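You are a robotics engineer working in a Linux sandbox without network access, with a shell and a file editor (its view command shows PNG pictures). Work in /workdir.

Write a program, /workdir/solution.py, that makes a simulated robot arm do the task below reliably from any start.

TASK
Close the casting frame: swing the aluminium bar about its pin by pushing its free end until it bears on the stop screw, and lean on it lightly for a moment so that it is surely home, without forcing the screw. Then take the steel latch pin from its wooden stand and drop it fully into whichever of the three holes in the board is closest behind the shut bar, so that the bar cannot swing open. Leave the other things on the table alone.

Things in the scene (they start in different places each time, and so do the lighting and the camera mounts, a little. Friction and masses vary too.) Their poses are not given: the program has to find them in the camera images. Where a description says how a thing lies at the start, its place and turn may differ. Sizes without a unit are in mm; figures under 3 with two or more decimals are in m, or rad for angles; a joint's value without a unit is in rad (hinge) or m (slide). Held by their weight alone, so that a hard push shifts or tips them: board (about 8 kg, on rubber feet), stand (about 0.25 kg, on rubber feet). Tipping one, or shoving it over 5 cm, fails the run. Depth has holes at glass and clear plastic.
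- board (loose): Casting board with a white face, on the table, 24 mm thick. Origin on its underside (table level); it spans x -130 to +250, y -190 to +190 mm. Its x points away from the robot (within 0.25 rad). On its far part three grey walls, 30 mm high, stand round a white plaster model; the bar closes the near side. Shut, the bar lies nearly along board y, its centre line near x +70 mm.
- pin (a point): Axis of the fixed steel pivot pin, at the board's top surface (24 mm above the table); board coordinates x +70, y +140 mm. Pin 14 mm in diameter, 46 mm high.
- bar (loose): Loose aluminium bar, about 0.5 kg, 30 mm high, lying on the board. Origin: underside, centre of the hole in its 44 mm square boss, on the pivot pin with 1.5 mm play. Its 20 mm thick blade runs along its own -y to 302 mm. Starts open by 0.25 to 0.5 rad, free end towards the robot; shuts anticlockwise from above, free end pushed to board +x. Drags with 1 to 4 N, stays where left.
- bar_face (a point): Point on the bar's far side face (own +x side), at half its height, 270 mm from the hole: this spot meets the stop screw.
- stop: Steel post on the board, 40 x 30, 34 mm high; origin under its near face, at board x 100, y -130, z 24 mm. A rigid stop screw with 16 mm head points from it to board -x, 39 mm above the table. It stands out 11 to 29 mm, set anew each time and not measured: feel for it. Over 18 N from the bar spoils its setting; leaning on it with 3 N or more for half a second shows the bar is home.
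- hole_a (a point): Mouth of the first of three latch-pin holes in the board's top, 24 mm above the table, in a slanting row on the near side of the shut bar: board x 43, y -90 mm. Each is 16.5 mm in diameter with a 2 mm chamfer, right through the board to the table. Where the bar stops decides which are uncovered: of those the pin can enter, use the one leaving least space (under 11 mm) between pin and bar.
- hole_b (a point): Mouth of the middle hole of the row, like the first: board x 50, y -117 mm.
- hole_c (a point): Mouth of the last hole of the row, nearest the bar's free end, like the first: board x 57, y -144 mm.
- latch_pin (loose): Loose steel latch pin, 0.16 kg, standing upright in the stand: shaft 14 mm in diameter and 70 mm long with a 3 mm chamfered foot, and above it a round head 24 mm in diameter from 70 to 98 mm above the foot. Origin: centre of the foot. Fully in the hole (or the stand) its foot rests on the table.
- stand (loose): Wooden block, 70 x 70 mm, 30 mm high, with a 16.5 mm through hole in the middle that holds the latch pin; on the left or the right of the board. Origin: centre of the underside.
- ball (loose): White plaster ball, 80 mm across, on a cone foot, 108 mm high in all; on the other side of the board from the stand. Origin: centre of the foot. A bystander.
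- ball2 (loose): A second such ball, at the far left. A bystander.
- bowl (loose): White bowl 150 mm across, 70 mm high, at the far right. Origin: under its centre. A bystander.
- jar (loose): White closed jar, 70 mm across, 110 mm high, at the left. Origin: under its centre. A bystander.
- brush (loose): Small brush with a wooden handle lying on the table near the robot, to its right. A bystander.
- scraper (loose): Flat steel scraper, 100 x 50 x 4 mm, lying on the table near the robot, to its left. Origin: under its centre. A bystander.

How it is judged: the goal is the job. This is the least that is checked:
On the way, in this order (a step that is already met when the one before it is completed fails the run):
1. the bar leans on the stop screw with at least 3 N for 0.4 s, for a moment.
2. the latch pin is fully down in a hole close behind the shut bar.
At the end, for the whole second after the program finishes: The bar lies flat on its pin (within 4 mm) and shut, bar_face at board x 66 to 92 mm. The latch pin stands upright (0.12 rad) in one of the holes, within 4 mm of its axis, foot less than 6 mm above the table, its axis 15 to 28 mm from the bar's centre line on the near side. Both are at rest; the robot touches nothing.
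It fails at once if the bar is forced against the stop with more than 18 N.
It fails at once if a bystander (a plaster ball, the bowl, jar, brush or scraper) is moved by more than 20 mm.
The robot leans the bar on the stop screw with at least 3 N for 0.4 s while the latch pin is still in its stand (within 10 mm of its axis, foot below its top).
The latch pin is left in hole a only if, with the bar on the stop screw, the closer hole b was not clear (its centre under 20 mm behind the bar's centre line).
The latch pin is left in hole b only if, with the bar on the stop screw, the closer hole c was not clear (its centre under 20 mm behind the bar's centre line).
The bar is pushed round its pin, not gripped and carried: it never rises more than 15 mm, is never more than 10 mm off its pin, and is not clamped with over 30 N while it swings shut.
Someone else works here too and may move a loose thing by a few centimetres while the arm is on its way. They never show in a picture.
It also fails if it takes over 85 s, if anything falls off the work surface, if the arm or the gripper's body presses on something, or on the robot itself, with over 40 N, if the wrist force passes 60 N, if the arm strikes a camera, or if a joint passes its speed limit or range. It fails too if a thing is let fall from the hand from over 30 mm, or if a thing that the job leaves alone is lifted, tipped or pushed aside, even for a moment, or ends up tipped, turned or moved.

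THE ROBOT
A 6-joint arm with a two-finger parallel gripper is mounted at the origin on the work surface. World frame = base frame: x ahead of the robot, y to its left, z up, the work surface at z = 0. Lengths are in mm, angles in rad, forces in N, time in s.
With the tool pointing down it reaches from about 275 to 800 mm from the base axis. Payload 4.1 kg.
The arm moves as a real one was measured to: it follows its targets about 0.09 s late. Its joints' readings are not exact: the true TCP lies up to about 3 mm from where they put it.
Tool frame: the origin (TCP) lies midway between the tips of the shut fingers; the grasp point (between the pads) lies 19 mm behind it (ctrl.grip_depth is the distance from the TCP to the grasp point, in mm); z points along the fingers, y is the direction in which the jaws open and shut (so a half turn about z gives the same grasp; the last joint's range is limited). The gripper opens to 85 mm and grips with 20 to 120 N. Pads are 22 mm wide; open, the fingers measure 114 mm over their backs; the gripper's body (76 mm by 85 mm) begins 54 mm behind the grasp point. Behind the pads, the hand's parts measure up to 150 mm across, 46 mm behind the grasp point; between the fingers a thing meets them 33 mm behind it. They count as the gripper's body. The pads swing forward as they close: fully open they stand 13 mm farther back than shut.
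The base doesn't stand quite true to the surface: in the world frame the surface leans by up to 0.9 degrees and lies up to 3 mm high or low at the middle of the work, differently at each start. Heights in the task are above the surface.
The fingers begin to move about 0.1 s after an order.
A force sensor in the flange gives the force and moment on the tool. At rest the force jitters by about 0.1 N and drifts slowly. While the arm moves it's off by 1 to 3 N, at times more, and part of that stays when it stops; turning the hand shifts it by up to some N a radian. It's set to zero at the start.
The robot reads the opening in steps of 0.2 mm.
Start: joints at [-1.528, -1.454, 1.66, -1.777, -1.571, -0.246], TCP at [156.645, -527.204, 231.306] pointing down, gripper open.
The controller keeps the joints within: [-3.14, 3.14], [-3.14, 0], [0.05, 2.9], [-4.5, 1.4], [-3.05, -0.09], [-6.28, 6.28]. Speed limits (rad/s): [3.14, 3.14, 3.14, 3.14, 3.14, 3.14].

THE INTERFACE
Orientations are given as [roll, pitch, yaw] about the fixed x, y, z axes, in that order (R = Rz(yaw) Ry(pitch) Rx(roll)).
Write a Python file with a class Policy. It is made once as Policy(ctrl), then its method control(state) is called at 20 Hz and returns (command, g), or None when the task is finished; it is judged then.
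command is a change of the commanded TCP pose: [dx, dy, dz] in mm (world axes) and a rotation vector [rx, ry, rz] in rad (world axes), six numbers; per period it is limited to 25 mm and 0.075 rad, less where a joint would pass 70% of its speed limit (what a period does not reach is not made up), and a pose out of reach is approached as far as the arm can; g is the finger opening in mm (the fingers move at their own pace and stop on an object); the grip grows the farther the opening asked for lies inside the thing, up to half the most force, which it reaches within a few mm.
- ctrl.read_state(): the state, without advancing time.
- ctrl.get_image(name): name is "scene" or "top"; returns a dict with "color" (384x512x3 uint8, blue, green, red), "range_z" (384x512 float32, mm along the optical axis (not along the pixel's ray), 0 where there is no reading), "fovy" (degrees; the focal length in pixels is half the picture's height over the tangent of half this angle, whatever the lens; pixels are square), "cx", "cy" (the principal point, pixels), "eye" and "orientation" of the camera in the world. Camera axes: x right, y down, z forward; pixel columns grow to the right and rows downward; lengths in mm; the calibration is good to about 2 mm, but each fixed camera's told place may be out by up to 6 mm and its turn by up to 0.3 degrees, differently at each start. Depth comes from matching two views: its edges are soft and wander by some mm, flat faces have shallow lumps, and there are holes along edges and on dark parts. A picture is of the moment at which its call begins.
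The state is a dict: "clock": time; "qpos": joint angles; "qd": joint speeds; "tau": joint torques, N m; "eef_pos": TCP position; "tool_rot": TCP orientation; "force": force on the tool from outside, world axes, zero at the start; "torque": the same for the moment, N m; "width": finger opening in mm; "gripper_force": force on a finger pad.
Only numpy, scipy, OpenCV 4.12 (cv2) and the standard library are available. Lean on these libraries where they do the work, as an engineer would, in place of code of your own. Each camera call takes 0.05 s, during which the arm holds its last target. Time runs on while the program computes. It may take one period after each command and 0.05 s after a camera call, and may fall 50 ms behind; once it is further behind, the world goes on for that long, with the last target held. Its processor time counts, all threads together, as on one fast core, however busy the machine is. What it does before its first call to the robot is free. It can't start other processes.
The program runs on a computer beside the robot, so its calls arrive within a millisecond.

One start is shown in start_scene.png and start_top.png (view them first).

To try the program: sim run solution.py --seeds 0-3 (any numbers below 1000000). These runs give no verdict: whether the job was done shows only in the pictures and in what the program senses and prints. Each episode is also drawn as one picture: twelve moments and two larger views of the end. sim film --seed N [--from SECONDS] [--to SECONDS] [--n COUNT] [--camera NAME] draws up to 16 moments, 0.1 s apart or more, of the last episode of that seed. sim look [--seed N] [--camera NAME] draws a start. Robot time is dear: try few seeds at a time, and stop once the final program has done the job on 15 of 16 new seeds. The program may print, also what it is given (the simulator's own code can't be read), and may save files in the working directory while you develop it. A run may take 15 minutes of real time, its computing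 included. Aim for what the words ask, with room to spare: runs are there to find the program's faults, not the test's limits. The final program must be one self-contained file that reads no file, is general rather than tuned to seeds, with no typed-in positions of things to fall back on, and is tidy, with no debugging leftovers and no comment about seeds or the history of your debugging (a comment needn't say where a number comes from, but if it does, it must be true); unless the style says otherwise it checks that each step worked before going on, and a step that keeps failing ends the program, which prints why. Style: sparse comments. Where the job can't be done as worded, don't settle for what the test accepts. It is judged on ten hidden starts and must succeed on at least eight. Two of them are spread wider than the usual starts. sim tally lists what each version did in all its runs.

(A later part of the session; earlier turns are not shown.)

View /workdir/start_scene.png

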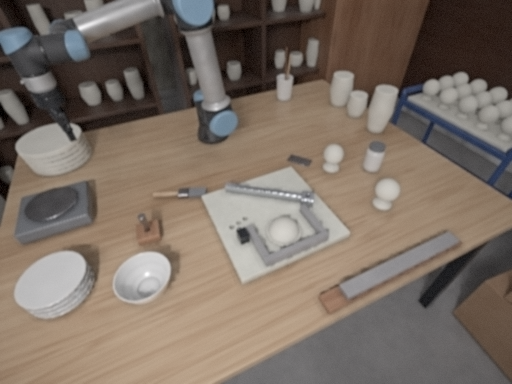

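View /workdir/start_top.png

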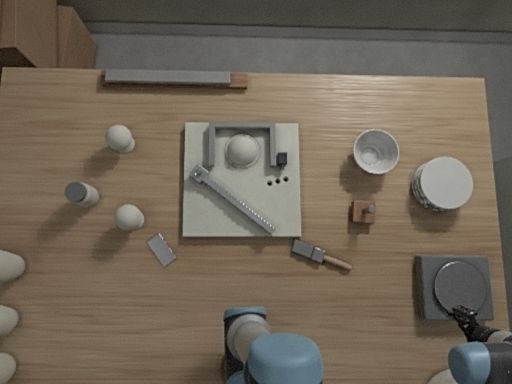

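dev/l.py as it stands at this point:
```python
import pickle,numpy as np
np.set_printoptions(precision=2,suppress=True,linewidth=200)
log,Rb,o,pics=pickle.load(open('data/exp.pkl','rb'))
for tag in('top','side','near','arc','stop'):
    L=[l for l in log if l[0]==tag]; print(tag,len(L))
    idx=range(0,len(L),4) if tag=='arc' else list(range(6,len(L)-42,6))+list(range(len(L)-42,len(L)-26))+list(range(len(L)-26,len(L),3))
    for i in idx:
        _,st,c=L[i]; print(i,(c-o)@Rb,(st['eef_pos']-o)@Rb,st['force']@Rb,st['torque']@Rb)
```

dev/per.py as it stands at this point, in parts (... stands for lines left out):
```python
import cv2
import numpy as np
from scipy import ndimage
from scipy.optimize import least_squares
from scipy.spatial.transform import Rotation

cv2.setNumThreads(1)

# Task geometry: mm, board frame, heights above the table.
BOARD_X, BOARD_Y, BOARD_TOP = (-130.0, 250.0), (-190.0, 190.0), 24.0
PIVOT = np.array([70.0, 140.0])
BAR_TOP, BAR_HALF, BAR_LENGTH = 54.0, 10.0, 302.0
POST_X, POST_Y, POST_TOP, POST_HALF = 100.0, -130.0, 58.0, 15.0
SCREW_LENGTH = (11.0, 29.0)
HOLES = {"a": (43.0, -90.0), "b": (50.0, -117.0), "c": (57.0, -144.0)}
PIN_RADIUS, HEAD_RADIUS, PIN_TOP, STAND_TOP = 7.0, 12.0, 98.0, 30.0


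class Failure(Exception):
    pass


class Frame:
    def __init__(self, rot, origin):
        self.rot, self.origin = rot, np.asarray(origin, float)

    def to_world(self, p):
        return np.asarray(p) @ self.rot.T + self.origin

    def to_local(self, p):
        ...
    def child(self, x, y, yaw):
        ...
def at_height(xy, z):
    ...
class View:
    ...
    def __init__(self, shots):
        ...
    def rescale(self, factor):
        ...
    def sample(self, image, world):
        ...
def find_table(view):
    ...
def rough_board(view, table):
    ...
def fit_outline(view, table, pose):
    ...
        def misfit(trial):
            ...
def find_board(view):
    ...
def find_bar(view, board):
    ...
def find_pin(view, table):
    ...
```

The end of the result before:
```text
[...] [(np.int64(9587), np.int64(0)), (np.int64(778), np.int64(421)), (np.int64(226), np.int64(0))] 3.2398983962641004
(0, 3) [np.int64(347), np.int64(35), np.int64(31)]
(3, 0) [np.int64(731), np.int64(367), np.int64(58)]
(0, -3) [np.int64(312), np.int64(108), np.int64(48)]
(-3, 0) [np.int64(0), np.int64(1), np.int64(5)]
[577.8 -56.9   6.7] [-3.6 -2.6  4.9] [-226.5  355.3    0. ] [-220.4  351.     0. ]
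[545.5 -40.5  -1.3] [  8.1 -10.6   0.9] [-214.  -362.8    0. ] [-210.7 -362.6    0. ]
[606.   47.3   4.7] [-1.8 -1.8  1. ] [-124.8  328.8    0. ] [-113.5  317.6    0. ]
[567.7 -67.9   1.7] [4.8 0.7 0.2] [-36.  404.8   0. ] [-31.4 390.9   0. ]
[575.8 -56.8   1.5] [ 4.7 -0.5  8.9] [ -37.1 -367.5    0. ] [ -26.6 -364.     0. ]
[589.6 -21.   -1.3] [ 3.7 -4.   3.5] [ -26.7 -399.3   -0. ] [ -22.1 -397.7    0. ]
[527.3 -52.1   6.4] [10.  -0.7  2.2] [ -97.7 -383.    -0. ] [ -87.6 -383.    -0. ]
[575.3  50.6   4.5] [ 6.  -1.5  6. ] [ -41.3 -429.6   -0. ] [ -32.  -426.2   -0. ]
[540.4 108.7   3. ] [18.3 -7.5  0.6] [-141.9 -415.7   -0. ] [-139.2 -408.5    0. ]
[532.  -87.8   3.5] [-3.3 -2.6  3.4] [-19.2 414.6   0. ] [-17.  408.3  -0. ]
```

```bash
cd /workdir; cat > dev/tail.py <<'E'


class Watch:
    """Notices a thing being moved: its pixels see farther than before. The arm can only make them nearer."""

    def __init__(self, view, mask, share):
        self.depth, self.mask, self.share = view.depth, mask, share

    def moved(self, view):
        return np.sum(self.mask & (view.depth - self.depth > 15)) > max(self.share * self.mask.sum(), 15)


def watch_things(view, board, pin):
    height = find_table(view).to_local(view.points)[..., 2]
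    x, y, _ = np.moveaxis(board.to_local(view.points), -1, 0)
    in_swing = (np.hypot(x - PIVOT[0], y - PIVOT[1]) < BAR_LENGTH + 15) & (x < POST_X) & (y < BOARD_Y[1])
    bar = in_swing & (height > 38) & (height < 70)
    face = (abs(x - np.mean(BOARD_X)) < 210) & (abs(y) < 210) & (height > 16) & (height < 90)
    watches = {"bar": Watch(view, bar, 0.12),
               "board": Watch(view, face & ~ndimage.binary_dilation(bar, iterations=4), 0.012)}
    if pin is not None:
        near = np.linalg.norm((view.points - pin)[..., :2], axis=-1) < 65
        watches["stand"] = Watch(view, near & (height > 20) & (height < PIN_TOP + 10), 0.12)
    return watches


def pointing_down(frame):
    return Rotation.from_matrix(frame.rot) * Rotation.from_euler("x", np.pi)


def ease(seconds):
    return 0.5 - 0.5 * np.cos(np.linspace(0, np.pi, int(seconds / PERIOD) + 2))[1:]


class Arm:
    """Motion primitives: generators that yield one command per period."""

    def __init__(self, state):
        self.state, self.opening = state, state["width"]
        self.lever = FINGER_LEVER
        self.resync()
        self.zero = np.r_[state["force"], state["torque"]]

    @property
    def position(self):
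        return self.state["eef_pos"]

    def resync(self):
        self.target, self.rot = self.position.copy(), Rotation.from_euler("xyz", self.state["tool_rot"])

    def force(self):
        """Force on the tool's tip. Its sideways part comes from the moment, which is far less noisy."""
        wrench = np.r_[self.state["force"], self.state["torque"]] - self.zero
        return np.array([-wrench[4] / self.lever, wrench[3] / self.lever, wrench[2]])

    def step(self, target=None, rot=None):
        target, rot = self.target if target is None else target, self.rot if rot is None else rot
        command = np.r_[target - self.target, (rot * self.rot.inv()).as_rotvec()]
        self.target, self.rot = target, rot
        yield command, self.opening

    def wait(self, seconds):
        for _ in range(round(seconds / PERIOD)):
            yield from self.step()

    def tare(self):
        yield from self.wait(0.1)
        readings = []
        for _ in range(3):
            yield from self.step()
            readings.append(np.r_[self.state["force"], self.state["torque"]])
        self.zero = np.mean(readings, axis=0)

    def follow(self, poses, limit=None):
        for target, rot in poses:
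            yield from self.step(target, rot)
            if limit and np.linalg.norm(self.force()) > limit:
                yield from self.step(self.position)
                raise Failure("met something on the way")

    def move(self, target, speed=150.0, limit=None):
        start, distance = self.target, np.linalg.norm(target - self.target)
        shares = ease(max(1.6 * distance / speed, np.sqrt(distance / 200)))
        yield from self.follow(((start + w * (target - start), None) for w in shares), limit)

    def travel(self, target, rot):
        """A free move round the base, checked on arrival."""
        for _ in range(2):
            ends = np.array([[np.hypot(*p[:2]), np.arctan2(p[1], p[0]), p[2]] for p in (self.target, target)])
            distance = np.linalg.norm((ends[1] - ends[0]) * [1, ends[:, 0].max(), 1])
            start, turn = self.rot, (rot * self.rot.inv()).as_rotvec()
            for w in ease(max(distance / 290, np.linalg.norm(turn) / 0.8, np.sqrt(distance / 200))):
                radius, bearing, z = ends[0] + w * (ends[1] - ends[0])
                point = np.array([radius * np.cos(bearing), radius * np.sin(bearing), z])
                yield from self.step(point, Rotation.from_rotvec(w * turn) * start)
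            yield from self.wait(0.25)
            if np.linalg.norm(self.position - target) < 1.5:
                return
            yield from self.wait(0.25)
            self.resync()
        raise Failure("a pose is out of reach")

    def feel(self, direction, reach, speed, threshold):
        """Creep until something pushes back, and return where the TCP was at first touch."""
        yield from self.tare()
        start = self.target
        while (self.target - start) @ direction < reach:
            yield from self.step(self.target + direction * speed * PERIOD)
            if -self.force() @ direction > threshold:
                yield from self.step(self.target - direction * speed * PERIOD)
                yield from self.wait(0.15)
                push = -self.force() @ direction
                if push > 0.7 * threshold:
                    return self.position - direction * push * GIVE
        raise Failure("felt nothing where contact was expected")

    def give_way(self):
        """A sideways shift that lessens the sideways force."""
        force = self.force() * [1, 1, 0]
        size = np.linalg.norm(force)
        return force / max(size, 0.1) * np.clip(0.025 * (size - 0.5), 0.0, 0.4)


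class Policy:
    def __init__(self, ctrl):
        self.ctrl = ctrl
        self.arm = self.job = None
        self.offset = np.zeros(3)
        self.holding = False
        self.blocked = set()

    def control(self, state):
        if self.job is None:
            self.arm, self.home, self.job = Arm(state), state["eef_pos"].copy(), self.run()
        self.arm.state = state
        return next(self.job, None)

    def run(self):
        try:
            yield from self.attempt(self.touch_post, look_first=True)
            yield from self.attempt(self.shut_bar)
            yield from self.attempt(self.take_pin)
            yield from self.attempt(self.insert_pin)
            yield from self.let_go()
            print(f"Done: the latch pin is in hole {self.hole}.")
        except Failure as failure:
            print(f"Stopped: {failure}.")

    def attempt(self, step, look_first=False):
        for number in range(TRIES):
            try:
                if look_first or number:
                    yield from self.survey()
                return (yield from step())
            except Failure as failure:
                print(f"{step.__name__} at {self.arm.state['clock']:.1f} s: {failure}")
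                yield from self.arm.wait(0.2)
                yield from self.rise()
        raise Failure(f"{step.__name__} failed {TRIES} times")

    @property
    def board(self):
        """The board as the arm knows it: the camera's estimate, corrected by touch."""
        return Frame(self.seen_board.rot, self.seen_board.origin + self.offset)

    def look(self, camera, count):
        return View([self.ctrl.get_image(camera) for _ in range(count)])

    def rise(self):
        arm = self.arm
        height = TRAVEL_HEIGHT + (GRIP_HEIGHT if self.holding else 0.0)
        if arm.target[2] < height:
            yield from arm.move(at_height(arm.target[:2], height), speed=300)

    def survey(self):
        """Find everything, with the arm at its start pose, out of the cameras' way."""
        if np.linalg.norm(self.arm.target - self.home) > 5:
            yield from self.arm.travel(self.home, self.arm.rot)
        top, scene = self.look("top", 3), self.look("scene", 2)
        table, self.seen_board = find_board(top)
        self.bar_angle = find_bar(top, self.seen_board)
        self.seen_pin = None if self.holding else find_pin(top, table)
        self.watches = watch_things(scene, self.seen_board, self.seen_pin)

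    def check_unmoved(self, *names):
        view = self.look("scene", 2)
        for name in names:
            if self.watches[name].moved(view):
                raise Failure(f"the {name} has been moved")

    def touch_post(self):
        """Measure the camera's offset from the arm on three faces of the stop post."""
        arm, board = self.arm, self.board
        x_axis, y_axis, z_axis = board.rot.T
        x, flank = POST_X + 12, POST_Y - POST_HALF - TIP_HALF_THICKNESS
        arm.opening = 0.0
        yield from arm.travel(board.to_world([x, POST_Y, TRAVEL_HEIGHT]), pointing_down(board))
        self.check_unmoved("board")
        yield from arm.tare()
        yield from arm.move(board.to_world([x, POST_Y, POST_TOP + 14]), limit=12)
        self.check_unmoved("board")
        top = board.to_local((yield from arm.feel(-z_axis, 30, 7, 3.0)))[2]

        def feel_face(spot, direction, reach):
            yield from arm.move(board.to_world([*board.to_local(arm.target)[:2], top + 4]))
            yield from arm.move(board.to_world([*spot, top + 4]))
            yield from arm.move(board.to_world([*spot, top - 4]), speed=20, limit=8)
            touch = yield from arm.feel(direction, reach, 7, 2.0)
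            yield from arm.move(touch - 2 * direction)
            return board.to_local(touch)

        dy = (yield from feel_face([x, flank - 14], y_axis, 30))[1] - flank
        front = POST_X - PAD_HALF_WIDTH
        dx = (yield from feel_face([front - 14, POST_Y + dy], x_axis, 30))[0] - front
        yield from self.rise()
        self.check_unmoved("board")
        self.offset = self.offset + board.rot @ [dx, dy, top - POST_TOP]
        print("Camera offset by touch:", self.offset.round(1))

    def shut_bar(self):
        arm, board = self.arm, self.board

        def behind_bar(angle, height):
            bar = board.child(*PIVOT, -angle)
            return bar.to_world([-BAR_HALF - PAD_HALF_WIDTH, -FACE_RADIUS, height]), pointing_down(bar)

        # The sweep ends just short of the longest screw; from there the stop is found by feel.
        play = (SCREW_LENGTH[1] - SCREW_LENGTH[0]) / 2 + 3.0
        first, last = self.bar_angle + 20 / FACE_RADIUS, play / FACE_RADIUS
        yield from arm.travel(*behind_bar(first, TRAVEL_HEIGHT))
        self.check_unmoved("board", "bar")
        yield from arm.tare()
        yield from arm.move(behind_bar(first, BAR_TOP + 6)[0], limit=12)
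        yield from arm.move(behind_bar(first, PUSH_HEIGHT)[0], speed=40, limit=8)
        self.check_unmoved("board", "bar")
        yield from arm.tare()
        shares = ease(1.0 + (first - last) * FACE_RADIUS / 70)
        yield from arm.follow((behind_bar(first + w * (last - first), PUSH_HEIGHT) for w in shares), limit=12)

        x_axis = board.rot[:, 0]
        yield from arm.feel(x_axis, 2 * play + 1, 3.5, 2.5)
        leaning = 0
        for _ in range(round(3.0 / PERIOD)):
            push = -arm.force() @ x_axis
            leaning = leaning + 1 if push > LEAN_FORCE - 1.5 else 0
            if leaning * PERIOD >= 0.9:
                break
            yield from arm.step(arm.target + x_axis * np.clip(0.015 * (LEAN_FORCE - push), -0.2, 0.1))
        centre_line = board.to_local(arm.position)[0] - push * GIVE + PAD_HALF_WIDTH + BAR_HALF
        self.bar_slope = (centre_line - PIVOT[0]) / FACE_RADIUS
        yield from arm.move(arm.target - 6 * x_axis)
        yield from self.rise()
        yield from arm.wait(0.1)

        if leaning * PERIOD < 0.9:
            raise Failure("the bar did not hold against the stop")
        view = self.look("scene", 2)
        if abs(centre_line - PIVOT[0]) > play - 1 or find_bar(view, self.seen_board) > 0.12:
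            raise Failure("the bar is not shut")
        self.watches["bar"] = watch_things(view, self.seen_board, None)["bar"]
        print(f"Bar home with {push:.1f} N, centre line at board x {centre_line:.1f} mm")

    def take_pin(self):
        arm = self.arm
        if self.bar_has_opened():
            yield from self.shut_bar()
        stand = Frame(self.board.rot, self.seen_pin + self.offset)
        arm.opening = 70.0
        yield from arm.travel(stand.to_world([0, 0, TRAVEL_HEIGHT]), pointing_down(stand))
        self.check_unmoved("stand", "board", "bar")
        yield from arm.tare()
        yield from arm.move(stand.to_world([0, 0, PIN_TOP + 3]), limit=10)
        self.check_unmoved("stand")
        yield from arm.move(stand.to_world([0, 0, GRIP_HEIGHT]), speed=60, limit=10)
        self.check_unmoved("stand")
        yield from arm.tare()
        for opening in np.r_[np.linspace(70, 38, 6), np.linspace(36, 14, 16), np.full(8, 14.0)]:
            arm.opening = opening
            yield from arm.step(arm.target + arm.give_way())
        if not self.grips_head():
            arm.opening = 70.0
            yield from arm.wait(0.6)
            raise Failure("the grasp missed the pin's head")
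        self.holding, arm.lever = True, FINGER_LEVER + GRIP_HEIGHT / 1000
        yield from arm.move(arm.target + stand.rot[:, 2] * (STAND_TOP + 10), speed=60)
        yield from self.rise()
        if not self.grips_head():
            self.holding, arm.lever = False, FINGER_LEVER
            raise Failure("the pin slipped out")

    def grips_head(self):
        return abs(self.arm.state["width"] - 2 * HEAD_RADIUS) < 3 and self.arm.state["gripper_force"] > 10

    def bar_has_opened(self):
        return self.bar_angle is not None and self.bar_angle > 0.03 - self.bar_slope

    def gap(self, hole):
        """Space between the shut bar and a pin in the middle of this hole."""
        x, y = HOLES[hole]
        return PIVOT[0] + self.bar_slope * (PIVOT[1] - y) - BAR_HALF - PIN_RADIUS - x

    def insert_pin(self):
        arm, board = self.arm, self.board
        x_axis, _, z_axis = board.rot.T
        if self.bar_has_opened():
            raise Failure("the bar has been opened again")
        usable = [h for h in HOLES if h not in self.blocked and self.gap(h) >= 0]
        self.hole = min(usable or ["a"], key=self.gap)
        gap, (x, y) = self.gap(self.hole), HOLES[self.hole]
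        print(f"Aiming for hole {self.hole}, {gap:.1f} mm between pin and bar")

        def beside_bar(foot_height):
            return board.to_world([x + gap - 10, y, foot_height + GRIP_HEIGHT])

        def foot():
            return board.to_local(arm.position)[2] - GRIP_HEIGHT

        yield from arm.travel(beside_bar(TRAVEL_HEIGHT), pointing_down(board))
        if not self.grips_head():
            raise Failure("the pin is no longer in the hand")
        self.check_unmoved("board", "bar")
        yield from arm.tare()
        yield from arm.move(beside_bar(BAR_TOP + 8), limit=10)
        self.check_unmoved("board", "bar")
        yield from arm.move(beside_bar(BOARD_TOP + 10), speed=45, limit=8)

        # Touching the bar with the shaft shows where the pin sits between the pads.
        touch = yield from arm.feel(x_axis, 18, 4.5, 1.2)
        yield from arm.move(touch - max(gap, 0.4) * x_axis)
        yield from arm.tare()
        pressed = 0
        for _ in range(round(10.0 / PERIOD)):
            speed = 16.0 if 8 < foot() < BOARD_TOP - 7 else 6.0
            push = arm.force()[2]
            pressed = pressed + 1 if push > 0.6 * SEAT_FORCE else 0
            if pressed * PERIOD > (0.3 if foot() < 5 else 2.0):
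                break
            sink = min(speed * PERIOD, 0.02 * (SEAT_FORCE - push)) if push > 2 else speed * PERIOD
            yield from arm.step(arm.target + arm.give_way() - sink * z_axis)
        if not pressed or foot() > 5:
            if gap < 1.5:
                self.blocked.add(self.hole)
            raise Failure(f"the pin did not seat in hole {self.hole}; its foot is at {foot():.0f} mm")
        yield from arm.move(arm.target + 0.3 * z_axis)

    def let_go(self):
        arm = self.arm
        for opening in np.r_[np.linspace(22, 30, 10), np.linspace(34, 60, 5), np.full(6, 60.0)]:
            arm.opening = opening
            yield from arm.step()
        self.holding = False
        yield from arm.move(arm.target + [0, 0, 100])
        yield from arm.wait(0.3)
        p = self.seen_board.to_local(self.look("scene", 2).points)
        near = np.linalg.norm(p[..., :2] - HOLES[self.hole], axis=-1) < 35
        if np.sum(near & (abs(p[..., 2] - (PIN_TOP - 8)) < 18)) < 12:
            raise Failure("the pin is not seen standing in its hole")
E
python3 - <<'E'
s=open('/workdir/dev/per.py').read()
s='"""Shut the casting frame\'s bar on its stop screw, then drop the latch pin in behind it."""\n'+s
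s=s.replace("BAR_TOP, BAR_HALF, BAR_LENGTH = 54.0, 10.0, 302.0","BAR_TOP, BAR_HALF, BAR_LENGTH, FACE_RADIUS = 54.0, 10.0, 302.0, 270.0")
s=s.replace('''98.0, 30.0
''','''98.0, 30.0

PERIOD, TRIES = 0.05, 3
PAD_HALF_WIDTH, TIP_HALF_THICKNESS = 11.0, 7.5
FINGER_LEVER = 0.27  # m, force sensor to fingertips
GIVE = 0.035  # mm/N of contact deflection that the joint readings miss
TRAVEL_HEIGHT, PUSH_HEIGHT, GRIP_HEIGHT = 130.0, 36.0, 68.0
LEAN_FORCE, SEAT_FORCE = 7.0, 6.0  # N; the lean is on top of the bar's drag
''')
t=open('/workdir/dev/tail.py').read()
t=t.replace('''        self.watches["bar"] = watch_things''','''        self.bar_angle = -self.bar_slope
        self.watches["bar"] = watch_things''').replace("self.bar_angle is not None and ","")
open('/workdir/solution.py','w').write(s+t)
E
cat > dev/exp2_tail.py <<'E'

Base=Policy
class Policy(Base):
    def run(s):
        yield from s.survey(); yield from s.touch_post()
        arm,B=s.arm,s.board; W=B.to_world
        yield from arm.travel(W([112,-160,90]),pointing_down(B.child(0,0,np.pi/2)))
        for z in (54,46,36):
            yield from arm.move(W([112,-164,z]),limit=10)
            t=yield from arm.feel(B.rot[:,1],15,5,2); print(z,B.to_local(t).round(2),arm.force().round(1))
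            yield from arm.move(W([112,-164,z]))
        yield from s.rise()
E
cat solution.py dev/exp2_tail.py > dev/exp2.py; sim run dev/exp2.py --seeds 1
```

```text
seed 1: ran (26.37 s, 0.07 s of it while the program computed)
  peaks (forces smoothed over 0.04 s; joint_speed as a share of its limit): {'wrist_N': 6.6, 'joint_speed': 0.39}
  printed:
    Camera offset by touch: [ 6.7 -8.1  3.3]
    54 [ 111.97 -156.87   54.06] [ 0.8 -2.1 -0.5]
    46 [ 111.95 -156.96   46.03] [ 1.4 -2.7 -0.5]
    36 [ 111.94 -157.05   36.03] [ 1.8 -3.2 -1.5]
seed 1 drawn, picture: /workdir/pics/film_12_1.png
1 run
```

```bash
cd /workdir; sed -i 's/TIP_HALF_THICKNESS = 11.0, 7.5/TIP_HALF_THICKNESS = 11.0, 6.6/; s/flank - 14\], y_axis, 30/flank - 16], y_axis, 34/; s/front - 14, POST_Y + dy\], x_axis, 30/front - 16, POST_Y + dy], x_axis, 34/' solution.py
cat > dev/log_tail.py <<'E'

import pickle
Base=Policy
class Policy(Base):
    log=[]
    def control(s,st):
        out=Base.control(s,st)
        g=s.job; names=[]
        while g is not None and g.gi_frame is not None:
            names.append(g.gi_code.co_name); g=g.gi_yieldfrom
        if hasattr(s,'seen_board'): s.log.append(('/'.join(n for n in names if n not in('run','attempt','step','follow')),st,s.board.to_local(st['eef_pos']),s.arm.force()@s.board.rot))
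        if out is None:
            key='%.0f_%.0f'%tuple(s.seen_board.origin[:2]); print('log',key)
            pickle.dump(s.log,open(f'/workdir/data/log_{key}.pkl','wb'))
        return out
    def check_unmoved(s,*names):
        v=s.look('scene',2)
        r={n:(int(np.sum(w.mask&(v.depth-w.depth>15))),int(w.share*w.mask.sum())) for n,w in s.watches.items()}
        if any(a>b/3 for n,(a,b) in r.items() if n in names or n!='bar'): print('  chk',round(s.arm.state['clock'],1),names,r)
        for n in names:
            if s.watches[n].moved(v): raise Failure(f"the {n} has been moved")
E
cat > dev/l.py <<'E'
import pickle,numpy as np,sys,itertools
np.set_printoptions(precision=2,suppress=True,linewidth=200)
log=pickle.load(open(f'data/log_{sys.argv[1]}.pkl','rb'))
if len(sys.argv)>2:
    for t,st,p,f in log[::int(sys.argv[4])]:
        if float(sys.argv[2])<=st['clock']<=float(sys.argv[3]): print(round(st['clock'],2),t,p,f,st['width'],round(st['gripper_force'],1))
else:
    for t,g in itertools.groupby(log,lambda l:l[0]):
        g=list(g)
        if not t.endswith('wait'): print(round(g[0][1]['clock'],1),t,g[-1][2],'maxF',np.abs([l[3] for l in g]).max(0))
E
cat solution.py dev/log_tail.py > dev/run.py; sim run dev/run.py --seeds 1-3
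```

```text
seed 1: ran (51.69 s, 0.14 s of it while the program computed)
  peaks (forces smoothed over 0.04 s; joint_speed as a share of its limit): {'wrist_N': 8.93, 'joint_speed': 0.31}
  printed:
    Camera offset by touch: [ 6.8 -9.   3.3]
    Bar home with 7.0 N, centre line at board x 66.4 mm
      chk 29.8 ('stand', 'board', 'bar') {'bar': (63, 109), 'board': (0, 108), 'stand': (8, 59)}
    Aiming for hole a, 6.9 mm between pin and bar
      chk 36.9 ('board', 'bar') {'bar': (45, 109), 'board': (1, 108), 'stand': (116, 59)}
      chk 38.0 ('board', 'bar') {'bar': (33, 109), 'board': (0, 108), 'stand': (113, 59)}
    Done: the latch pin is in hole a.
    log 546_-41
seed 2: ran (54.4 s, 0.25 s of it while the program computed)
  peaks (forces smoothed over 0.04 s; joint_speed as a share of its limit): {'wrist_N': 8.76, 'joint_speed': 0.36}
  printed:
    Camera offset by touch: [-4.7 -1.1 -3.3]
    Bar home with 7.0 N, centre line at board x 70.0 mm
    Aiming for hole b, 3.0 mm between pin and bar
      chk 39.7 ('board', 'bar') {'bar': (25, 114), 'board': (2, 102), 'stand': (62, 29)}
      chk 40.8 ('board', 'bar') {'bar': (3, 114), 'board': (1, 102), 'stand': (66, 29)}
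    Done: the latch pin is in hole b.
    log 606_47
seed 3: ran (53.4 s, 0.25 s of it while the program computed)
  peaks (forces smoothed over 0.04 s; joint_speed as a share of its limit): {'wrist_N': 9.14, 'joint_speed': 0.32}
  printed:
    Camera offset by touch: [ 0.1  3.  -2.2]
      chk 20.7 ('board', 'bar') {'bar': (1, 91), 'board': (1, 107), 'stand': (11, 30)}
    Bar home with 6.9 N, centre line at board x 62.5 mm
      chk 31.4 ('stand', 'board', 'bar') {'bar': (47, 108), 'board': (0, 107), 'stand': (4, 30)}
    Aiming for hole a, 3.6 mm between pin and bar
      chk 38.9 ('board', 'bar') {'bar': (32, 108), 'board': (1, 107), 'stand': (74, 30)}
      chk 40.0 ('board', 'bar') {'bar': (21, 108), 'board': (2, 107), 'stand': (75, 30)}
    Done: the latch pin is in hole a.
    log 568_-68
seed 1 drawn, picture: /workdir/pics/film_15_1.png
seed 2 drawn, picture: /workdir/pics/film_15_2.png
seed 3 drawn, picture: /workdir/pics/film_15_3.png
3 run
```

View /workdir/pics/film_15_2.png

```bash
cd /workdir; for k in 546_-41 606_47 568_-68; do python3 dev/l.py $k; echo; done; python3 dev/l.py 606_47 34 54 3
```

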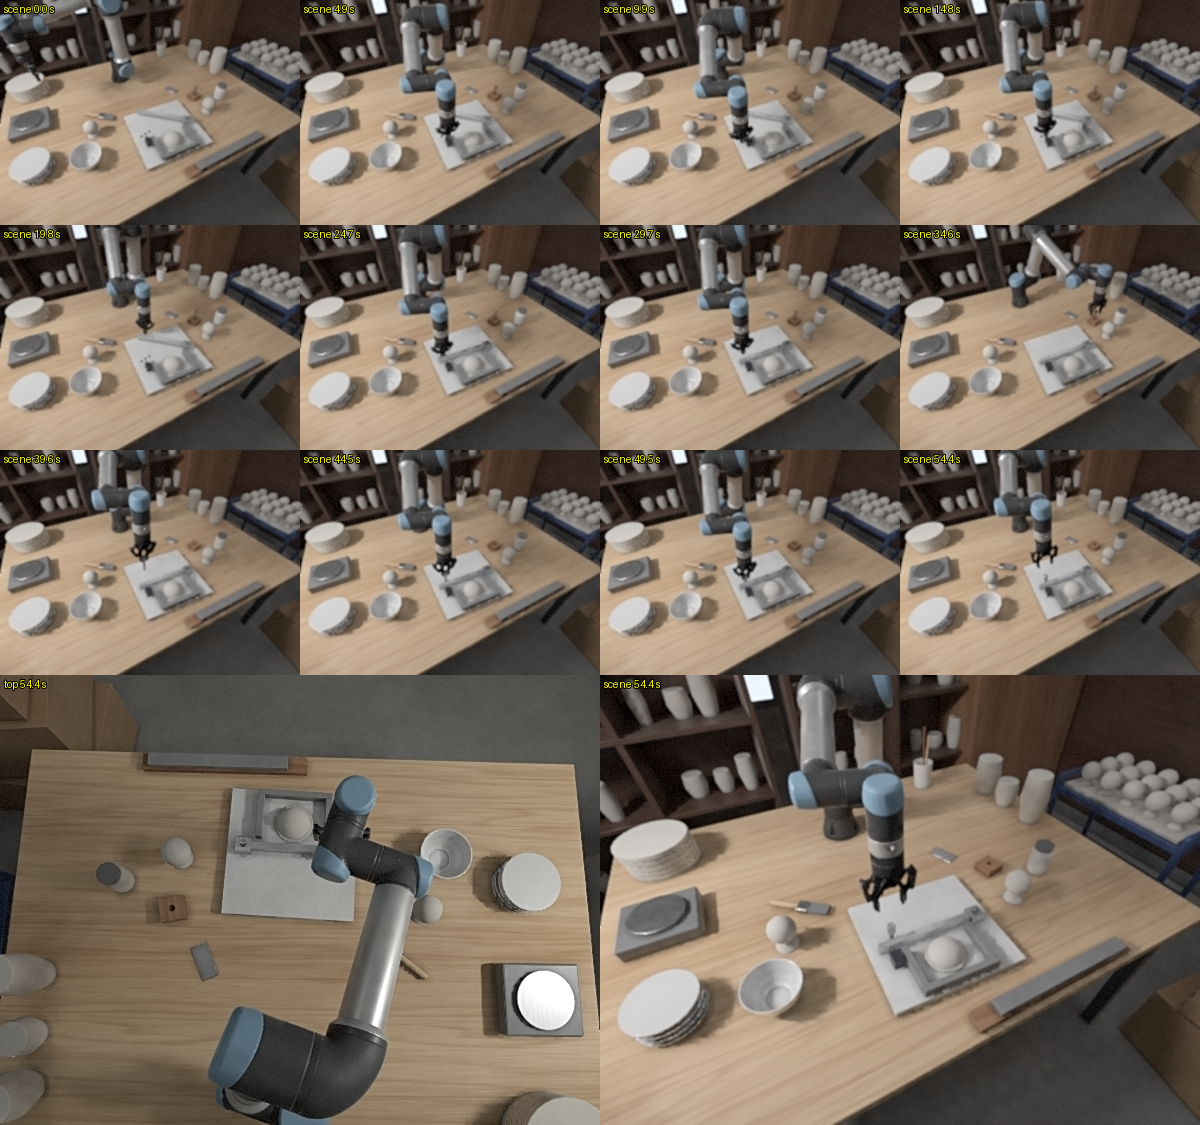

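```text
0.0 touch_post/travel [ 109.2  -133.71  130.61] maxF [0.45 0.29 1.47]
3.5 touch_post/tare [ 111.99 -130.    130.02] maxF [0.16 0.08 0.32]
3.7 touch_post/move [ 111.88 -129.94   77.76] maxF [0.08 0.07 1.52]
4.5 touch_post/feel/tare [ 111.99 -129.99   72.  ] maxF [0.04 0.07 0.59]
4.7 touch_post/feel [ 111.98 -130.01   61.36] maxF [0.39 0.07 3.03]
6.5 touch_post/feel_face/move [ 111.98 -167.59   58.24] maxF [1.12 0.61 2.72]
7.8 touch_post/feel_face/feel/tare [ 112.   -167.59   57.45] maxF [0.09 0.04 1.06]
8.0 touch_post/feel_face/feel [ 111.98 -161.68   57.46] maxF [0.64 3.26 1.53]
9.1 touch_post/feel_face/move [  72.98 -140.21   58.24] maxF [0.9  3.4  1.65]
10.7 touch_post/feel_face/feel/tare [  72.99 -140.23   57.43] maxF [0.06 0.07 0.63]
10.9 touch_post/feel_face/feel [  93.71 -140.22   57.41] maxF [2.83 0.2  0.98]
14.1 touch_post/feel_face/move [  93.46 -140.32   57.43] maxF [3.3  0.29 0.94]
14.3 touch_post/rise/move [  90.91 -139.93  126.  ] maxF [0.13 0.07 2.41]
14.9 shut_bar/travel [-135.54  -30.51  130.18] maxF [0.53 0.26 1.54]
16.6 shut_bar/tare [-143.32  -26.84  130.  ] maxF [0.09 0.08 0.19]
16.8 shut_bar/move [-143.33  -26.83   37.07] maxF [0.07 0.08 2.13]
18.7 shut_bar/tare [-143.31  -26.86   36.  ] maxF [0.02 0.05 0.1 ]
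18.9 shut_bar [  36.42 -128.74   36.03] maxF [1.66 1.59 1.38]
23.0 shut_bar/feel/tare [  36.99 -128.83   36.02] maxF [0.48 0.09 1.15]
23.2 shut_bar/feel [  45.5  -128.85   36.  ] maxF [2.94 0.29 1.19]
25.9 shut_bar [  45.66 -128.87   36.01] maxF [6.95 1.34 3.35]
27.1 shut_bar/move [  44.08 -128.83   36.02] maxF [6.99 1.32 3.03]
27.3 shut_bar/rise/move [  39.29 -128.33  121.45] maxF [0.55 0.08 2.63]
28.1 take_pin/travel [-206.54 -359.03  130.  ] maxF [0.84 0.53 2.31]
30.0 take_pin/tare [-213.98 -362.83  130.  ] maxF [0.53 0.11 1.07]
30.2 take_pin/move [-213.99 -362.78   69.76] maxF [0.08 0.07 1.23]
31.8 take_pin/tare [-213.97 -362.83   68.  ] maxF [0.07 0.05 0.59]
31.9 take_pin [-213.94 -362.89   68.19] maxF [0.24 0.88 2.35]
33.4 take_pin/move [-213.98 -362.76  106.41] maxF [0.14 0.42 2.82]
34.5 take_pin/rise/move [-214.96 -362.34  188.2 ] maxF [0.08 0.08 3.86]
35.2 insert_pin/travel [ 36.08 -97.65 197.84] maxF [0.56 0.56 3.1 ]
37.1 insert_pin/tare [ 39.88 -89.94 197.83] maxF [0.05 0.03 1.43]
37.2 insert_pin/move [ 39.83 -89.92 103.03] maxF [0.08 0.05 1.54]
39.2 insert_pin/feel/tare [ 39.85 -89.95 101.84] maxF [0.11 0.04 0.3 ]
39.3 insert_pin/feel [ 51.77 -89.94 101.8 ] maxF [1.36 0.09 0.65]
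42.3 insert_pin/move [ 49.52 -89.92 101.68] maxF [1.53 0.11 0.32]
42.6 insert_pin/tare [ 44.76 -89.94 101.62] maxF [0.2  0.01 0.87]
42.7 insert_pin [ 44.95 -89.99  66.79] maxF [0.74 0.96 6.53]
47.8 insert_pin/move [ 44.93 -89.99  66.79] maxF [0.65 0.76 6.13]
47.8 let_go [ 44.78 -89.91  66.74] maxF [0.55 0.61 5.46]
48.9 let_go/move [ 43.63 -89.28 163.18] maxF [0.09 0.06 2.39]
50.3  [ 43.49 -89.18 166.74] maxF [0.04 0.01 1.9 ]

0.0 touch_post/travel [ 110.75 -134.11  130.54] maxF [0.28 0.26 1.43]
3.9 touch_post/tare [ 111.99 -130.02  130.01] maxF [0.02 0.12 0.67]
4.0 touch_post/move [ 111.85 -129.98   77.75] maxF [0.06 0.09 1.08]
4.9 touch_post/feel/tare [ 111.99 -130.03   72.01] maxF [0.07 0.01 0.77]
5.0 touch_post/feel [ 112.03 -130.02   54.55] maxF [3.23 0.64 6.46]
7.8 touch_post/feel_face/move [ 111.96 -167.59   51.53] maxF [2.96 0.52 4.91]
9.2 touch_post/feel_face/feel/tare [ 111.97 -167.62   50.73] maxF [0.07 0.03 0.22]
9.4 touch_post/feel_face/feel [ 111.97 -152.71   50.76] maxF [0.31 3.7  0.67]
11.8 touch_post/feel_face/move [  72.95 -131.34   51.53] maxF [0.41 3.82 1.05]
13.4 touch_post/feel_face/feel/tare [  72.95 -131.35   50.72] maxF [0.03 0.03 0.5 ]
13.6 touch_post/feel_face/feel [  84.46 -131.34   50.67] maxF [4.84 0.11 1.36]
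15.6 touch_post/feel_face/move [  84.24 -131.42   50.72] maxF [5.24 0.17 2.35]
15.7 touch_post/rise/move [  82.9  -130.64  118.82] maxF [0.17 0.1  1.26]
16.4 shut_bar/travel [-120.34  -46.17  130.14] maxF [0.58 0.34 2.11]
18.0 shut_bar/tare [-128.58  -44.18  130.  ] maxF [0.06 0.06 0.32]
18.1 shut_bar/move [-128.61  -44.17   37.06] maxF [0.09 0.08 1.24]
20.1 shut_bar/tare [-128.59  -44.17   36.01] maxF [0.09 0.05 0.5 ]
20.2 shut_bar [  36.34 -128.73   35.99] maxF [0.47 0.26 1.58]
24.1 shut_bar/feel/tare [  36.97 -128.8    36.  ] maxF [0.48 0.18 1.35]
24.2 shut_bar/feel [  49.11 -128.85   35.94] maxF [3.79 0.29 1.73]
28.1 shut_bar [  49.22 -128.87   35.93] maxF [7.   0.18 3.63]
29.1 shut_bar/move [  47.64 -128.85   36.02] maxF [6.96 0.23 3.62]
29.4 shut_bar/rise/move [  44.43 -127.9   121.71] maxF [0.49 0.12 2.18]
30.1 take_pin/travel [-120.24  323.89  130.03] maxF [0.69 0.51 1.98]
32.5 take_pin/tare [-124.83  328.81  130.  ] maxF [0.46 0.1  1.51]
32.6 take_pin/move [-124.87  328.79   69.74] maxF [0.07 0.09 1.41]
34.2 take_pin/tare [-124.81  328.81   68.01] maxF [0.05 0.05 0.21]
34.4 take_pin [-124.76  329.02   68.21] maxF [0.36 1.15 2.03]
35.9 take_pin/move [-124.9   328.89  106.41] maxF [0.2  0.9  2.71]
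37.0 take_pin/rise/move [-124.32  329.9   185.92] maxF [0.05 0.08 3.33]
37.7 insert_pin/travel [  43.05 -109.8   197.71] maxF [0.35 0.56 2.9 ]
39.9 insert_pin/tare [  42.9  -116.99  197.85] maxF [0.02 0.02 2.28]
40.0 insert_pin/move [  42.82 -116.97  103.05] maxF [0.05 0.09 2.04]
42.0 insert_pin/feel/tare [  42.86 -116.99  101.85] maxF [0.05 0.03 0.89]
42.1 insert_pin/feel [  55.45 -116.99  101.79] maxF [1.51 0.09 0.85]
45.2 insert_pin/move [  55.02 -117.02  101.71] maxF [1.68 0.1  0.56]
45.5 insert_pin/tare [  52.37 -116.96  101.58] maxF [0.15 0.03 0.56]
45.6 insert_pin [  52.45 -117.27   68.06] maxF [1.3  0.78 7.34]
50.5 insert_pin/move [  52.43 -117.24   68.06] maxF [1.12 0.13 6.32]
50.5 let_go [  52.25 -117.18   67.99] maxF [1.04 0.28 5.77]
51.6 let_go/move [  52.89 -116.11  164.43] maxF [0.06 0.07 2.27]
53.0  [  52.78 -116.07  167.96] maxF [0.01 0.03 1.64]

0.0 touch_post/travel [ 109.37 -134.23  130.67] maxF [0.33 0.37 2.16]
3.5 touch_post/tare [ 111.99 -129.99  129.99] maxF [0.17 0.07 0.9 ]
3.6 touch_post/move [ 111.87 -129.96   77.76] maxF [0.07 0.12 0.95]
4.5 touch_post/feel/tare [ 112.   -129.99   71.99] maxF [0.07 0.03 0.67]
4.7 touch_post/feel [ 112.02 -130.01   55.62] maxF [3.28 1.52 6.74]
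7.3 touch_post/feel_face/move [ 111.98 -167.6    52.64] maxF [3.03 1.42 5.43]
8.7 touch_post/feel_face/feel/tare [ 111.97 -167.61   51.82] maxF [0.09 0.05 1.13]
8.8 touch_post/feel_face/feel [ 111.97 -148.44   51.83] maxF [0.66 3.59 1.4 ]
11.9 touch_post/feel_face/move [  72.95 -127.03   52.62] maxF [0.78 3.74 1.63]
13.5 touch_post/feel_face/feel/tare [  72.98 -127.04   51.84] maxF [0.09 0.06 0.29]
13.7 touch_post/feel_face/feel [  89.35 -127.03   51.74] maxF [4.63 0.4  1.89]
16.3 touch_post/feel_face/move [  89.13 -127.14   51.8 ] maxF [5.11 0.36 2.7 ]
16.4 touch_post/rise/move [  88.4  -127.14  119.59] maxF [0.19 0.1  1.59]
17.1 shut_bar/travel [-131.1   -35.22  130.13] maxF [0.51 0.29 1.39]
18.8 shut_bar/tare [-138.99  -32.26  130.  ] maxF [0.05 0.02 0.39]
18.9 shut_bar/move [-139.03  -32.24   37.05] maxF [0.09 0.1  2.06]
20.9 shut_bar/tare [-138.97  -32.27   36.02] maxF [0.08 0.07 0.94]
21.1 shut_bar [  36.39 -128.73   36.01] maxF [0.54 0.43 0.88]
25.1 shut_bar/feel/tare [  36.99 -128.82   36.01] maxF [0.49 0.07 0.19]
25.2 shut_bar/feel [  41.59 -128.84   35.98] maxF [3.84 0.4  2.26]
26.9 shut_bar [  41.73 -128.85   36.  ] maxF [7.   1.07 3.95]
28.1 shut_bar/move [  40.12 -128.83   35.99] maxF [6.89 1.08 3.67]
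28.2 shut_bar/rise/move [  37.7  -128.89  121.87] maxF [0.47 0.05 2.3 ]
29.1 take_pin/travel [-32.72 399.71 129.99] maxF [0.63 0.46 1.85]
31.6 take_pin/tare [-36.02 404.75 130.  ] maxF [0.47 0.06 0.48]
31.8 take_pin/move [-36.09 404.74  69.75] maxF [0.08 0.1  1.03]
33.4 take_pin/tare [-36.03 404.76  68.01] maxF [0.03 0.06 0.26]
33.5 take_pin [-35.99 405.06  68.21] maxF [0.39 1.52 2.3 ]
35.0 take_pin/move [-36.12 404.93 106.44] maxF [0.25 0.79 2.71]
36.1 take_pin/rise/move [-34.74 405.03 190.83] maxF [0.13 0.08 3.35]
36.8 insert_pin/travel [ 38.39 -83.12 197.74] maxF [0.3  0.52 2.48]
39.0 insert_pin/tare [ 36.52 -89.95 197.82] maxF [0.02 0.02 1.56]
39.2 insert_pin/move [ 36.48 -89.94 103.04] maxF [0.09 0.05 1.26]
41.1 insert_pin/feel/tare [ 36.51 -89.95 101.85] maxF [0.03 0.08 0.14]
41.3 insert_pin/feel [ 46.84 -89.94 101.77] maxF [1.29 0.09 1.21]
43.9 insert_pin/move [ 46.32 -90.   101.72] maxF [1.43 0.05 0.51]
44.1 insert_pin/tare [ 43.16 -89.89 101.6 ] maxF [0.13 0.06 0.75]
44.3 insert_pin [ 43.26 -91.07  66.62] maxF [0.68 2.6  6.22]
49.5 insert_pin/move [ 43.24 -91.04  66.59] maxF [0.62 0.12 6.21]
49.5 let_go [ 43.09 -90.92  66.56] maxF [0.57 0.63 5.29]
50.6 let_go/move [ 44.61 -90.96 163.  ] maxF [0.1  0.06 2.26]
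52.0  [ 44.56 -90.9  166.57] maxF [0.04 0.04 1.49]

34.0 take_pin/move [-124.87  328.79   69.74] [-0.01 -0.03 -0.03] 70.04 0.0
34.25 take_pin/tare [-124.84  328.81   68.  ] [ 0.03 -0.02  0.18] 70.04 0.0
34.4 take_pin [-124.82  328.82   68.  ] [ 0.03  0.03 -0.04] 70.04 0.0
34.55 take_pin [-124.83  328.82   68.03] [0.   0.   0.01] 70.04 0.0
34.7 take_pin [-124.83  328.8    68.  ] [-0.03  0.03 -0.44] 51.85000000000001 0.0
34.85 take_pin [-124.84  328.82   67.99] [ 0.06  0.05 -0.08] 36.04 0.0
35.0 take_pin [-124.82  328.8    68.02] [-0.01  0.01  0.3 ] 31.62 0.0
35.15 take_pin [-124.83  328.81   68.  ] [-0.02  0.04  0.09] 27.200000000000003 0.0
35.3 take_pin [-124.79  328.95   68.13] [-0.06  1.15  0.23] 23.290000000000003 23.1
35.45 take_pin [-124.75  329.     68.21] [-0.26  0.99  1.7 ] 22.44 58.5
35.6 take_pin [-124.75  329.     68.21] [-0.29  0.79  1.87] 22.44 58.6
35.75 take_pin [-124.77  329.02   68.2 ] [-0.28  0.64  1.85] 22.44 58.6
35.9 take_pin/move [-124.79  329.04   68.19] [-0.2   0.45  1.84] 22.44 58.6
36.05 take_pin/move [-124.95  328.97   68.5 ] [ 0.12  0.9  -2.57] 22.44 58.7
36.2 take_pin/move [-125.01  328.89   71.77] [ 0.09  0.63 -2.4 ] 22.44 58.7
36.35 take_pin/move [-124.97  328.86   78.12] [ 0.04  0.08 -1.68] 22.44 58.7
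36.5 take_pin/move [-124.95  328.87   86.2 ] [ 0.04 -0.02 -1.94] 22.44 58.7
36.65 take_pin/move [-124.93  328.88   94.6 ] [ 0.03 -0.   -1.42] 22.44 58.7
36.8 take_pin/move [-124.91  328.89  101.77] [-0.04  0.01 -1.78] 22.44 58.7
36.95 take_pin/move [-124.9   328.89  106.41] [-0.01  0.04 -1.38] 22.44 58.7
37.1 take_pin/rise/move [-124.99  328.84  108.53] [ 0.03 -0.06 -2.25] 22.44 58.7
37.25 take_pin/rise/move [-125.04  328.91  120.22] [ 0.04  0.02 -2.95] 22.44 58.7
37.4 take_pin/rise/move [-124.74  329.3   145.1 ] [ 0.05  0.02 -1.72] 22.44 58.7
37.55 take_pin/rise/move [-124.44  329.69  172.39] [ 0.04  0.01 -0.57] 22.44 58.7
37.7 insert_pin/travel [-124.27  329.94  190.17] [ 0.02 -0.01 -0.25] 22.44 58.7
37.85 insert_pin/travel [-122.63  327.99  193.44] [-0.32  0.37 -0.79] 22.44 58.7
38.0 insert_pin/travel [-111.53  315.51  193.47] [-0.3   0.39  0.09] 22.44 58.7
38.15 insert_pin/travel [-90.66 290.3  193.65] [-0.17  0.34 -1.2 ] 22.44 58.7
38.3 insert_pin/travel [-63.38 252.67 193.94] [-0.04  0.34 -2.15] 22.44 58.7
38.45 insert_pin/travel [-33.85 203.89 194.34] [ 0.07  0.25 -1.97] 22.44 58.7
38.6 insert_pin/travel [ -6.31 146.68 194.88] [ 0.17  0.08 -0.73] 22.44 58.7
38.75 insert_pin/travel [ 15.91  85.04 195.51] [ 0.19 -0.06 -2.45] 22.44 58.7
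38.9 insert_pin/travel [ 31.08  24.15 196.17] [ 0.29 -0.22 -1.33] 22.44 58.7
39.05 insert_pin/travel [ 39.43 -30.62 196.75] [ 0.22 -0.31 -1.64] 22.44 58.7
39.2 insert_pin/travel [ 42.65 -74.49 197.26] [ 0.13 -0.46 -1.56] 22.44 58.7
39.35 insert_pin/travel [  43.12 -103.76  197.63] [ 0.1  -0.56 -0.88] 22.44 58.7
39.5 insert_pin/travel/wait [  42.91 -116.12  197.78] [ 0.03 -0.35 -2.27] 22.44 58.7
39.65 insert_pin/travel/wait [  42.88 -117.06  197.8 ] [ 0.02  0.03 -1.93] 22.44 58.7
39.9 insert_pin/tare [  42.89 -116.99  197.83] [ 0.02  0.   -2.12] 22.44 58.7
40.05 insert_pin/move [  42.88 -116.98  197.82] [ 0.02 -0.01  0.09] 22.44 58.7
40.2 insert_pin/move [  42.96 -117.01  195.9 ] [-0.01  0.01  1.42] 22.44 58.7
40.35 insert_pin/move [  43.03 -117.02  184.04] [ 0.01 -0.01  1.23] 22.44 58.7
40.5 insert_pin/move [  42.95 -116.99  164.38] [-0.01 -0.01  0.3 ] 22.44 58.7
40.65 insert_pin/move [  42.84 -116.96  144.51] [ 0.01 -0.05  0.29] 22.44 58.7
40.8 insert_pin/move [  42.71 -116.95  132.01] [ 0.02 -0.01  0.08] 22.44 58.7
41.05 insert_pin/move [  42.88 -116.98  129.36] [-0.01 -0.03  0.71] 22.44 58.7
41.2 insert_pin/move [  42.91 -117.01  126.53] [-0.03 -0.06  1.23] 22.44 58.7
41.35 insert_pin/move [  42.89 -116.98  121.34] [ 0.03 -0.02  0.63] 22.44 58.7
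41.5 insert_pin/move [  42.87 -116.98  114.91] [-0.04  0.    0.59] 22.44 58.7
41.65 insert_pin/move [  42.85 -116.98  108.71] [ 0.04 -0.02  0.66] 22.44 58.7
41.8 insert_pin/move [  42.82 -116.96  104.04] [-0.02  0.03  0.14] 22.44 58.7
41.95 insert_pin/feel/tare/wait [  42.82 -116.97  101.97] [ 0.03 -0.    0.68] 22.44 58.7
42.1 insert_pin/feel/tare [  42.86 -116.99  101.85] [ 0.04 -0.02  0.89] 22.44 58.7
42.25 insert_pin/feel [  42.99 -116.97  101.84] [-0.08 -0.06 -0.05] 22.44 58.7
42.4 insert_pin/feel [  43.63 -116.97  101.84] [-0.02 -0.04  0.63] 22.44 58.7
42.55 insert_pin/feel [  44.31 -116.98  101.84] [-0.02 -0.09  0.63] 22.44 58.7
42.7 insert_pin/feel [  44.97 -116.97  101.82] [-0.01 -0.06  0.46] 22.44 58.7
42.85 insert_pin/feel [  45.67 -117.    101.85] [ 0.03 -0.07  0.32] 22.44 58.7
43.0 insert_pin/feel [  46.33 -116.97  101.84] [-0.04 -0.02  0.36] 22.44 58.7
43.15 insert_pin/feel [  47.01 -116.98  101.85] [-0.04 -0.03  0.53] 22.44 58.7
43.3 insert_pin/feel [  47.69 -116.99  101.85] [0.   0.08 0.24] 22.44 58.7
43.45 insert_pin/feel [  48.36 -116.99  101.84] [-0.07 -0.07  0.25] 22.44 58.7
43.6 insert_pin/feel [  49.02 -116.98  101.8 ] [-0.01 -0.06  0.41] 22.44 58.7
43.75 insert_pin/feel [  49.69 -116.98  101.83] [-0.01 -0.04  0.65] 22.44 58.7
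43.9 insert_pin/feel [  50.39 -116.97  101.84] [-0.02 -0.05  0.4 ] 22.44 58.7
44.05 insert_pin/feel [  51.06 -117.    101.82] [-0.04 -0.01  0.02] 22.44 58.7
44.2 insert_pin/feel [  51.72 -116.98  101.82] [-0.02 -0.04 -0.25] 22.44 58.7
44.35 insert_pin/feel [  52.4  -116.99  101.83] [-0.01  0.02 -0.15] 22.44 58.7
44.5 insert_pin/feel [  53.09 -116.98  101.85] [ 0.   -0.01  0.07] 22.44 58.7
44.65 insert_pin/feel [  53.76 -116.97  101.82] [-0.05 -0.03 -0.04] 22.44 58.7
44.8 insert_pin/feel [  54.42 -116.97  101.82] [-0.04 -0.03  0.24] 22.44 58.7
44.95 insert_pin/feel [  55.08 -116.97  101.82] [-0.51 -0.01  0.35] 22.44 58.7
45.1 insert_pin/feel/wait [  55.59 -116.97  101.75] [-1.91  0.01  0.65] 22.44 58.7
45.25 insert_pin/move [  55.52 -116.99  101.75] [-1.68 -0.04  0.4 ] 22.44 58.7
45.4 insert_pin/tare/wait [  53.97 -117.01  101.63] [-0.08 -0.   -0.23] 22.44 58.7
45.55 insert_pin/tare [  52.4  -116.97  101.62] [-0.02 -0.03 -0.3 ] 22.44 58.7
45.7 insert_pin [  52.37 -116.97  101.58] [-0.03 -0.02  0.01] 22.44 58.7
45.85 insert_pin [  52.36 -116.96  100.85] [-0.01  0.05  0.17] 22.44 58.7
46.0 insert_pin [  52.38 -116.96   99.96] [0.   0.01 0.32] 22.44 58.7
46.15 insert_pin [  52.37 -116.97   99.06] [0.02 0.03 0.48] 22.44 58.7
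46.3 insert_pin [  52.36 -116.95   98.16] [ 0.01  0.03 -0.23] 22.44 58.7
46.45 insert_pin [  52.36 -116.95   97.24] [-0.06 -0.03  0.51] 22.44 58.7
46.6 insert_pin [  52.37 -116.98   96.37] [-0.02  0.03 -0.23] 22.44 58.7
46.75 insert_pin [  52.36 -116.95   95.46] [-0.02  0.02  0.2 ] 22.44 58.7
46.9 insert_pin [  52.36 -116.96   94.57] [-0.1   0.03  0.33] 22.44 58.7
47.05 insert_pin [  52.35 -116.97   93.63] [-0.    0.02  0.61] 22.44 58.7
47.2 insert_pin [  52.36 -116.97   92.75] [-0.04  0.01  0.01] 22.44 58.7
47.35 insert_pin [  52.37 -116.96   91.87] [-0.01  0.01  0.18] 22.44 58.7
47.5 insert_pin [  52.35 -116.97   90.93] [-0.01  0.01  0.71] 22.44 58.7
47.65 insert_pin [  52.35 -116.95   90.05] [-0.01 -0.01  0.44] 22.44 58.7
47.8 insert_pin [  52.36 -117.01   89.18] [-0.17 -0.44  0.77] 22.44 58.7
47.95 insert_pin [  52.33 -117.07   88.26] [-0.36 -0.74  0.17] 22.44 58.7
48.1 insert_pin [  52.32 -117.09   87.35] [-0.39 -0.74  0.76] 22.44 58.7
48.25 insert_pin [  52.3  -117.12   86.44] [-0.39 -0.72  0.18] 22.44 58.7
48.4 insert_pin [  52.28 -117.16   85.56] [-0.45 -0.77  0.65] 22.44 58.7
48.55 insert_pin [  52.29 -117.19   84.64] [-0.48 -0.76  1.25] 22.44 58.7
48.7 insert_pin [  52.26 -117.2    82.55] [-0.44 -0.77  0.34] 22.44 58.7
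48.85 insert_pin [  52.25 -117.22   80.16] [-0.37 -0.71  0.41] 22.44 58.7
49.0 insert_pin [  52.23 -117.21   77.74] [-0.34 -0.67  0.59] 22.44 58.7
49.15 insert_pin [  52.23 -117.22   75.35] [-0.34 -0.56  0.15] 22.44 58.7
49.3 insert_pin [  52.2  -117.24   73.66] [-0.35 -0.53  0.06] 22.44 58.7
49.45 insert_pin [  52.21 -117.24   72.75] [-0.29 -0.49 -0.49] 22.44 58.7
49.6 insert_pin [  52.2  -117.25   71.86] [-0.24 -0.46  0.16] 22.44 58.7
49.75 insert_pin [  52.21 -117.25   70.95] [-0.31 -0.45  0.39] 22.44 58.7
49.9 insert_pin [  52.21 -117.24   70.05] [-0.28 -0.47  0.5 ] 22.44 58.7
50.05 insert_pin [  52.2  -117.22   69.15] [-0.28 -0.46  0.2 ] 22.44 58.7
50.2 insert_pin [  52.21 -117.24   68.27] [-0.25 -0.46  0.57] 22.44 58.7
50.35 insert_pin [  52.48 -117.28   68.04] [-1.3   0.29  7.34] 22.44 59.3
50.5 insert_pin/move [  52.43 -117.24   68.06] [-1.12  0.13  6.32] 22.44 59.3
50.65 let_go [  52.29 -117.27   68.13] [-0.65 -0.22  3.51] 22.44 59.2
50.8 let_go [  52.22 -117.24   67.99] [-0.1  -0.28  1.95] 23.8 8.2
50.95 let_go [  52.24 -117.2    67.99] [0.01 0.12 1.84] 26.35 0.0
51.1 let_go [  52.25 -117.19   67.99] [-0.01  0.02  2.24] 29.070000000000004 0.0
51.25 let_go [  52.25 -117.2    67.99] [0.03 0.01 2.08] 39.440000000000005 0.0
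51.4 let_go [  52.25 -117.2    67.99] [-0.01  0.02  1.86] 58.99 0.0
51.55 let_go [  52.25 -117.18   67.99] [-0.01 -0.    1.98] 60.010000000000005 0.0
51.7 let_go/move [  52.18 -117.19   68.32] [0.02 0.   1.78] 60.010000000000005 0.0
51.85 let_go/move [  52.15 -117.12   74.05] [-0.02 -0.02  0.76] 60.010000000000005 0.0
52.0 let_go/move [  52.27 -116.98   87.72] [-0.06  0.02  1.34] 60.010000000000005 0.0
52.15 let_go/move [  52.45 -116.77  106.86] [-0.03  0.03  1.32] 60.010000000000005 0.0
52.3 let_go/move [  52.64 -116.52  128.04] [-0.01  0.05  1.37] 60.010000000000005 0.0
52.45 let_go/move [  52.77 -116.31  147.37] [-0.    0.03  1.29] 60.010000000000005 0.0
52.6 let_go/move [  52.87 -116.16  161.42] [0.02 0.01 2.22] 60.010000000000005 0.0
52.75 let_go/wait [  52.89 -116.08  167.6 ] [-0.03  0.06  1.82] 60.010000000000005 0.0
52.9 let_go/wait [  52.81 -116.05  167.99] [-0.03  0.03  1.37] 60.010000000000005 0.0
```

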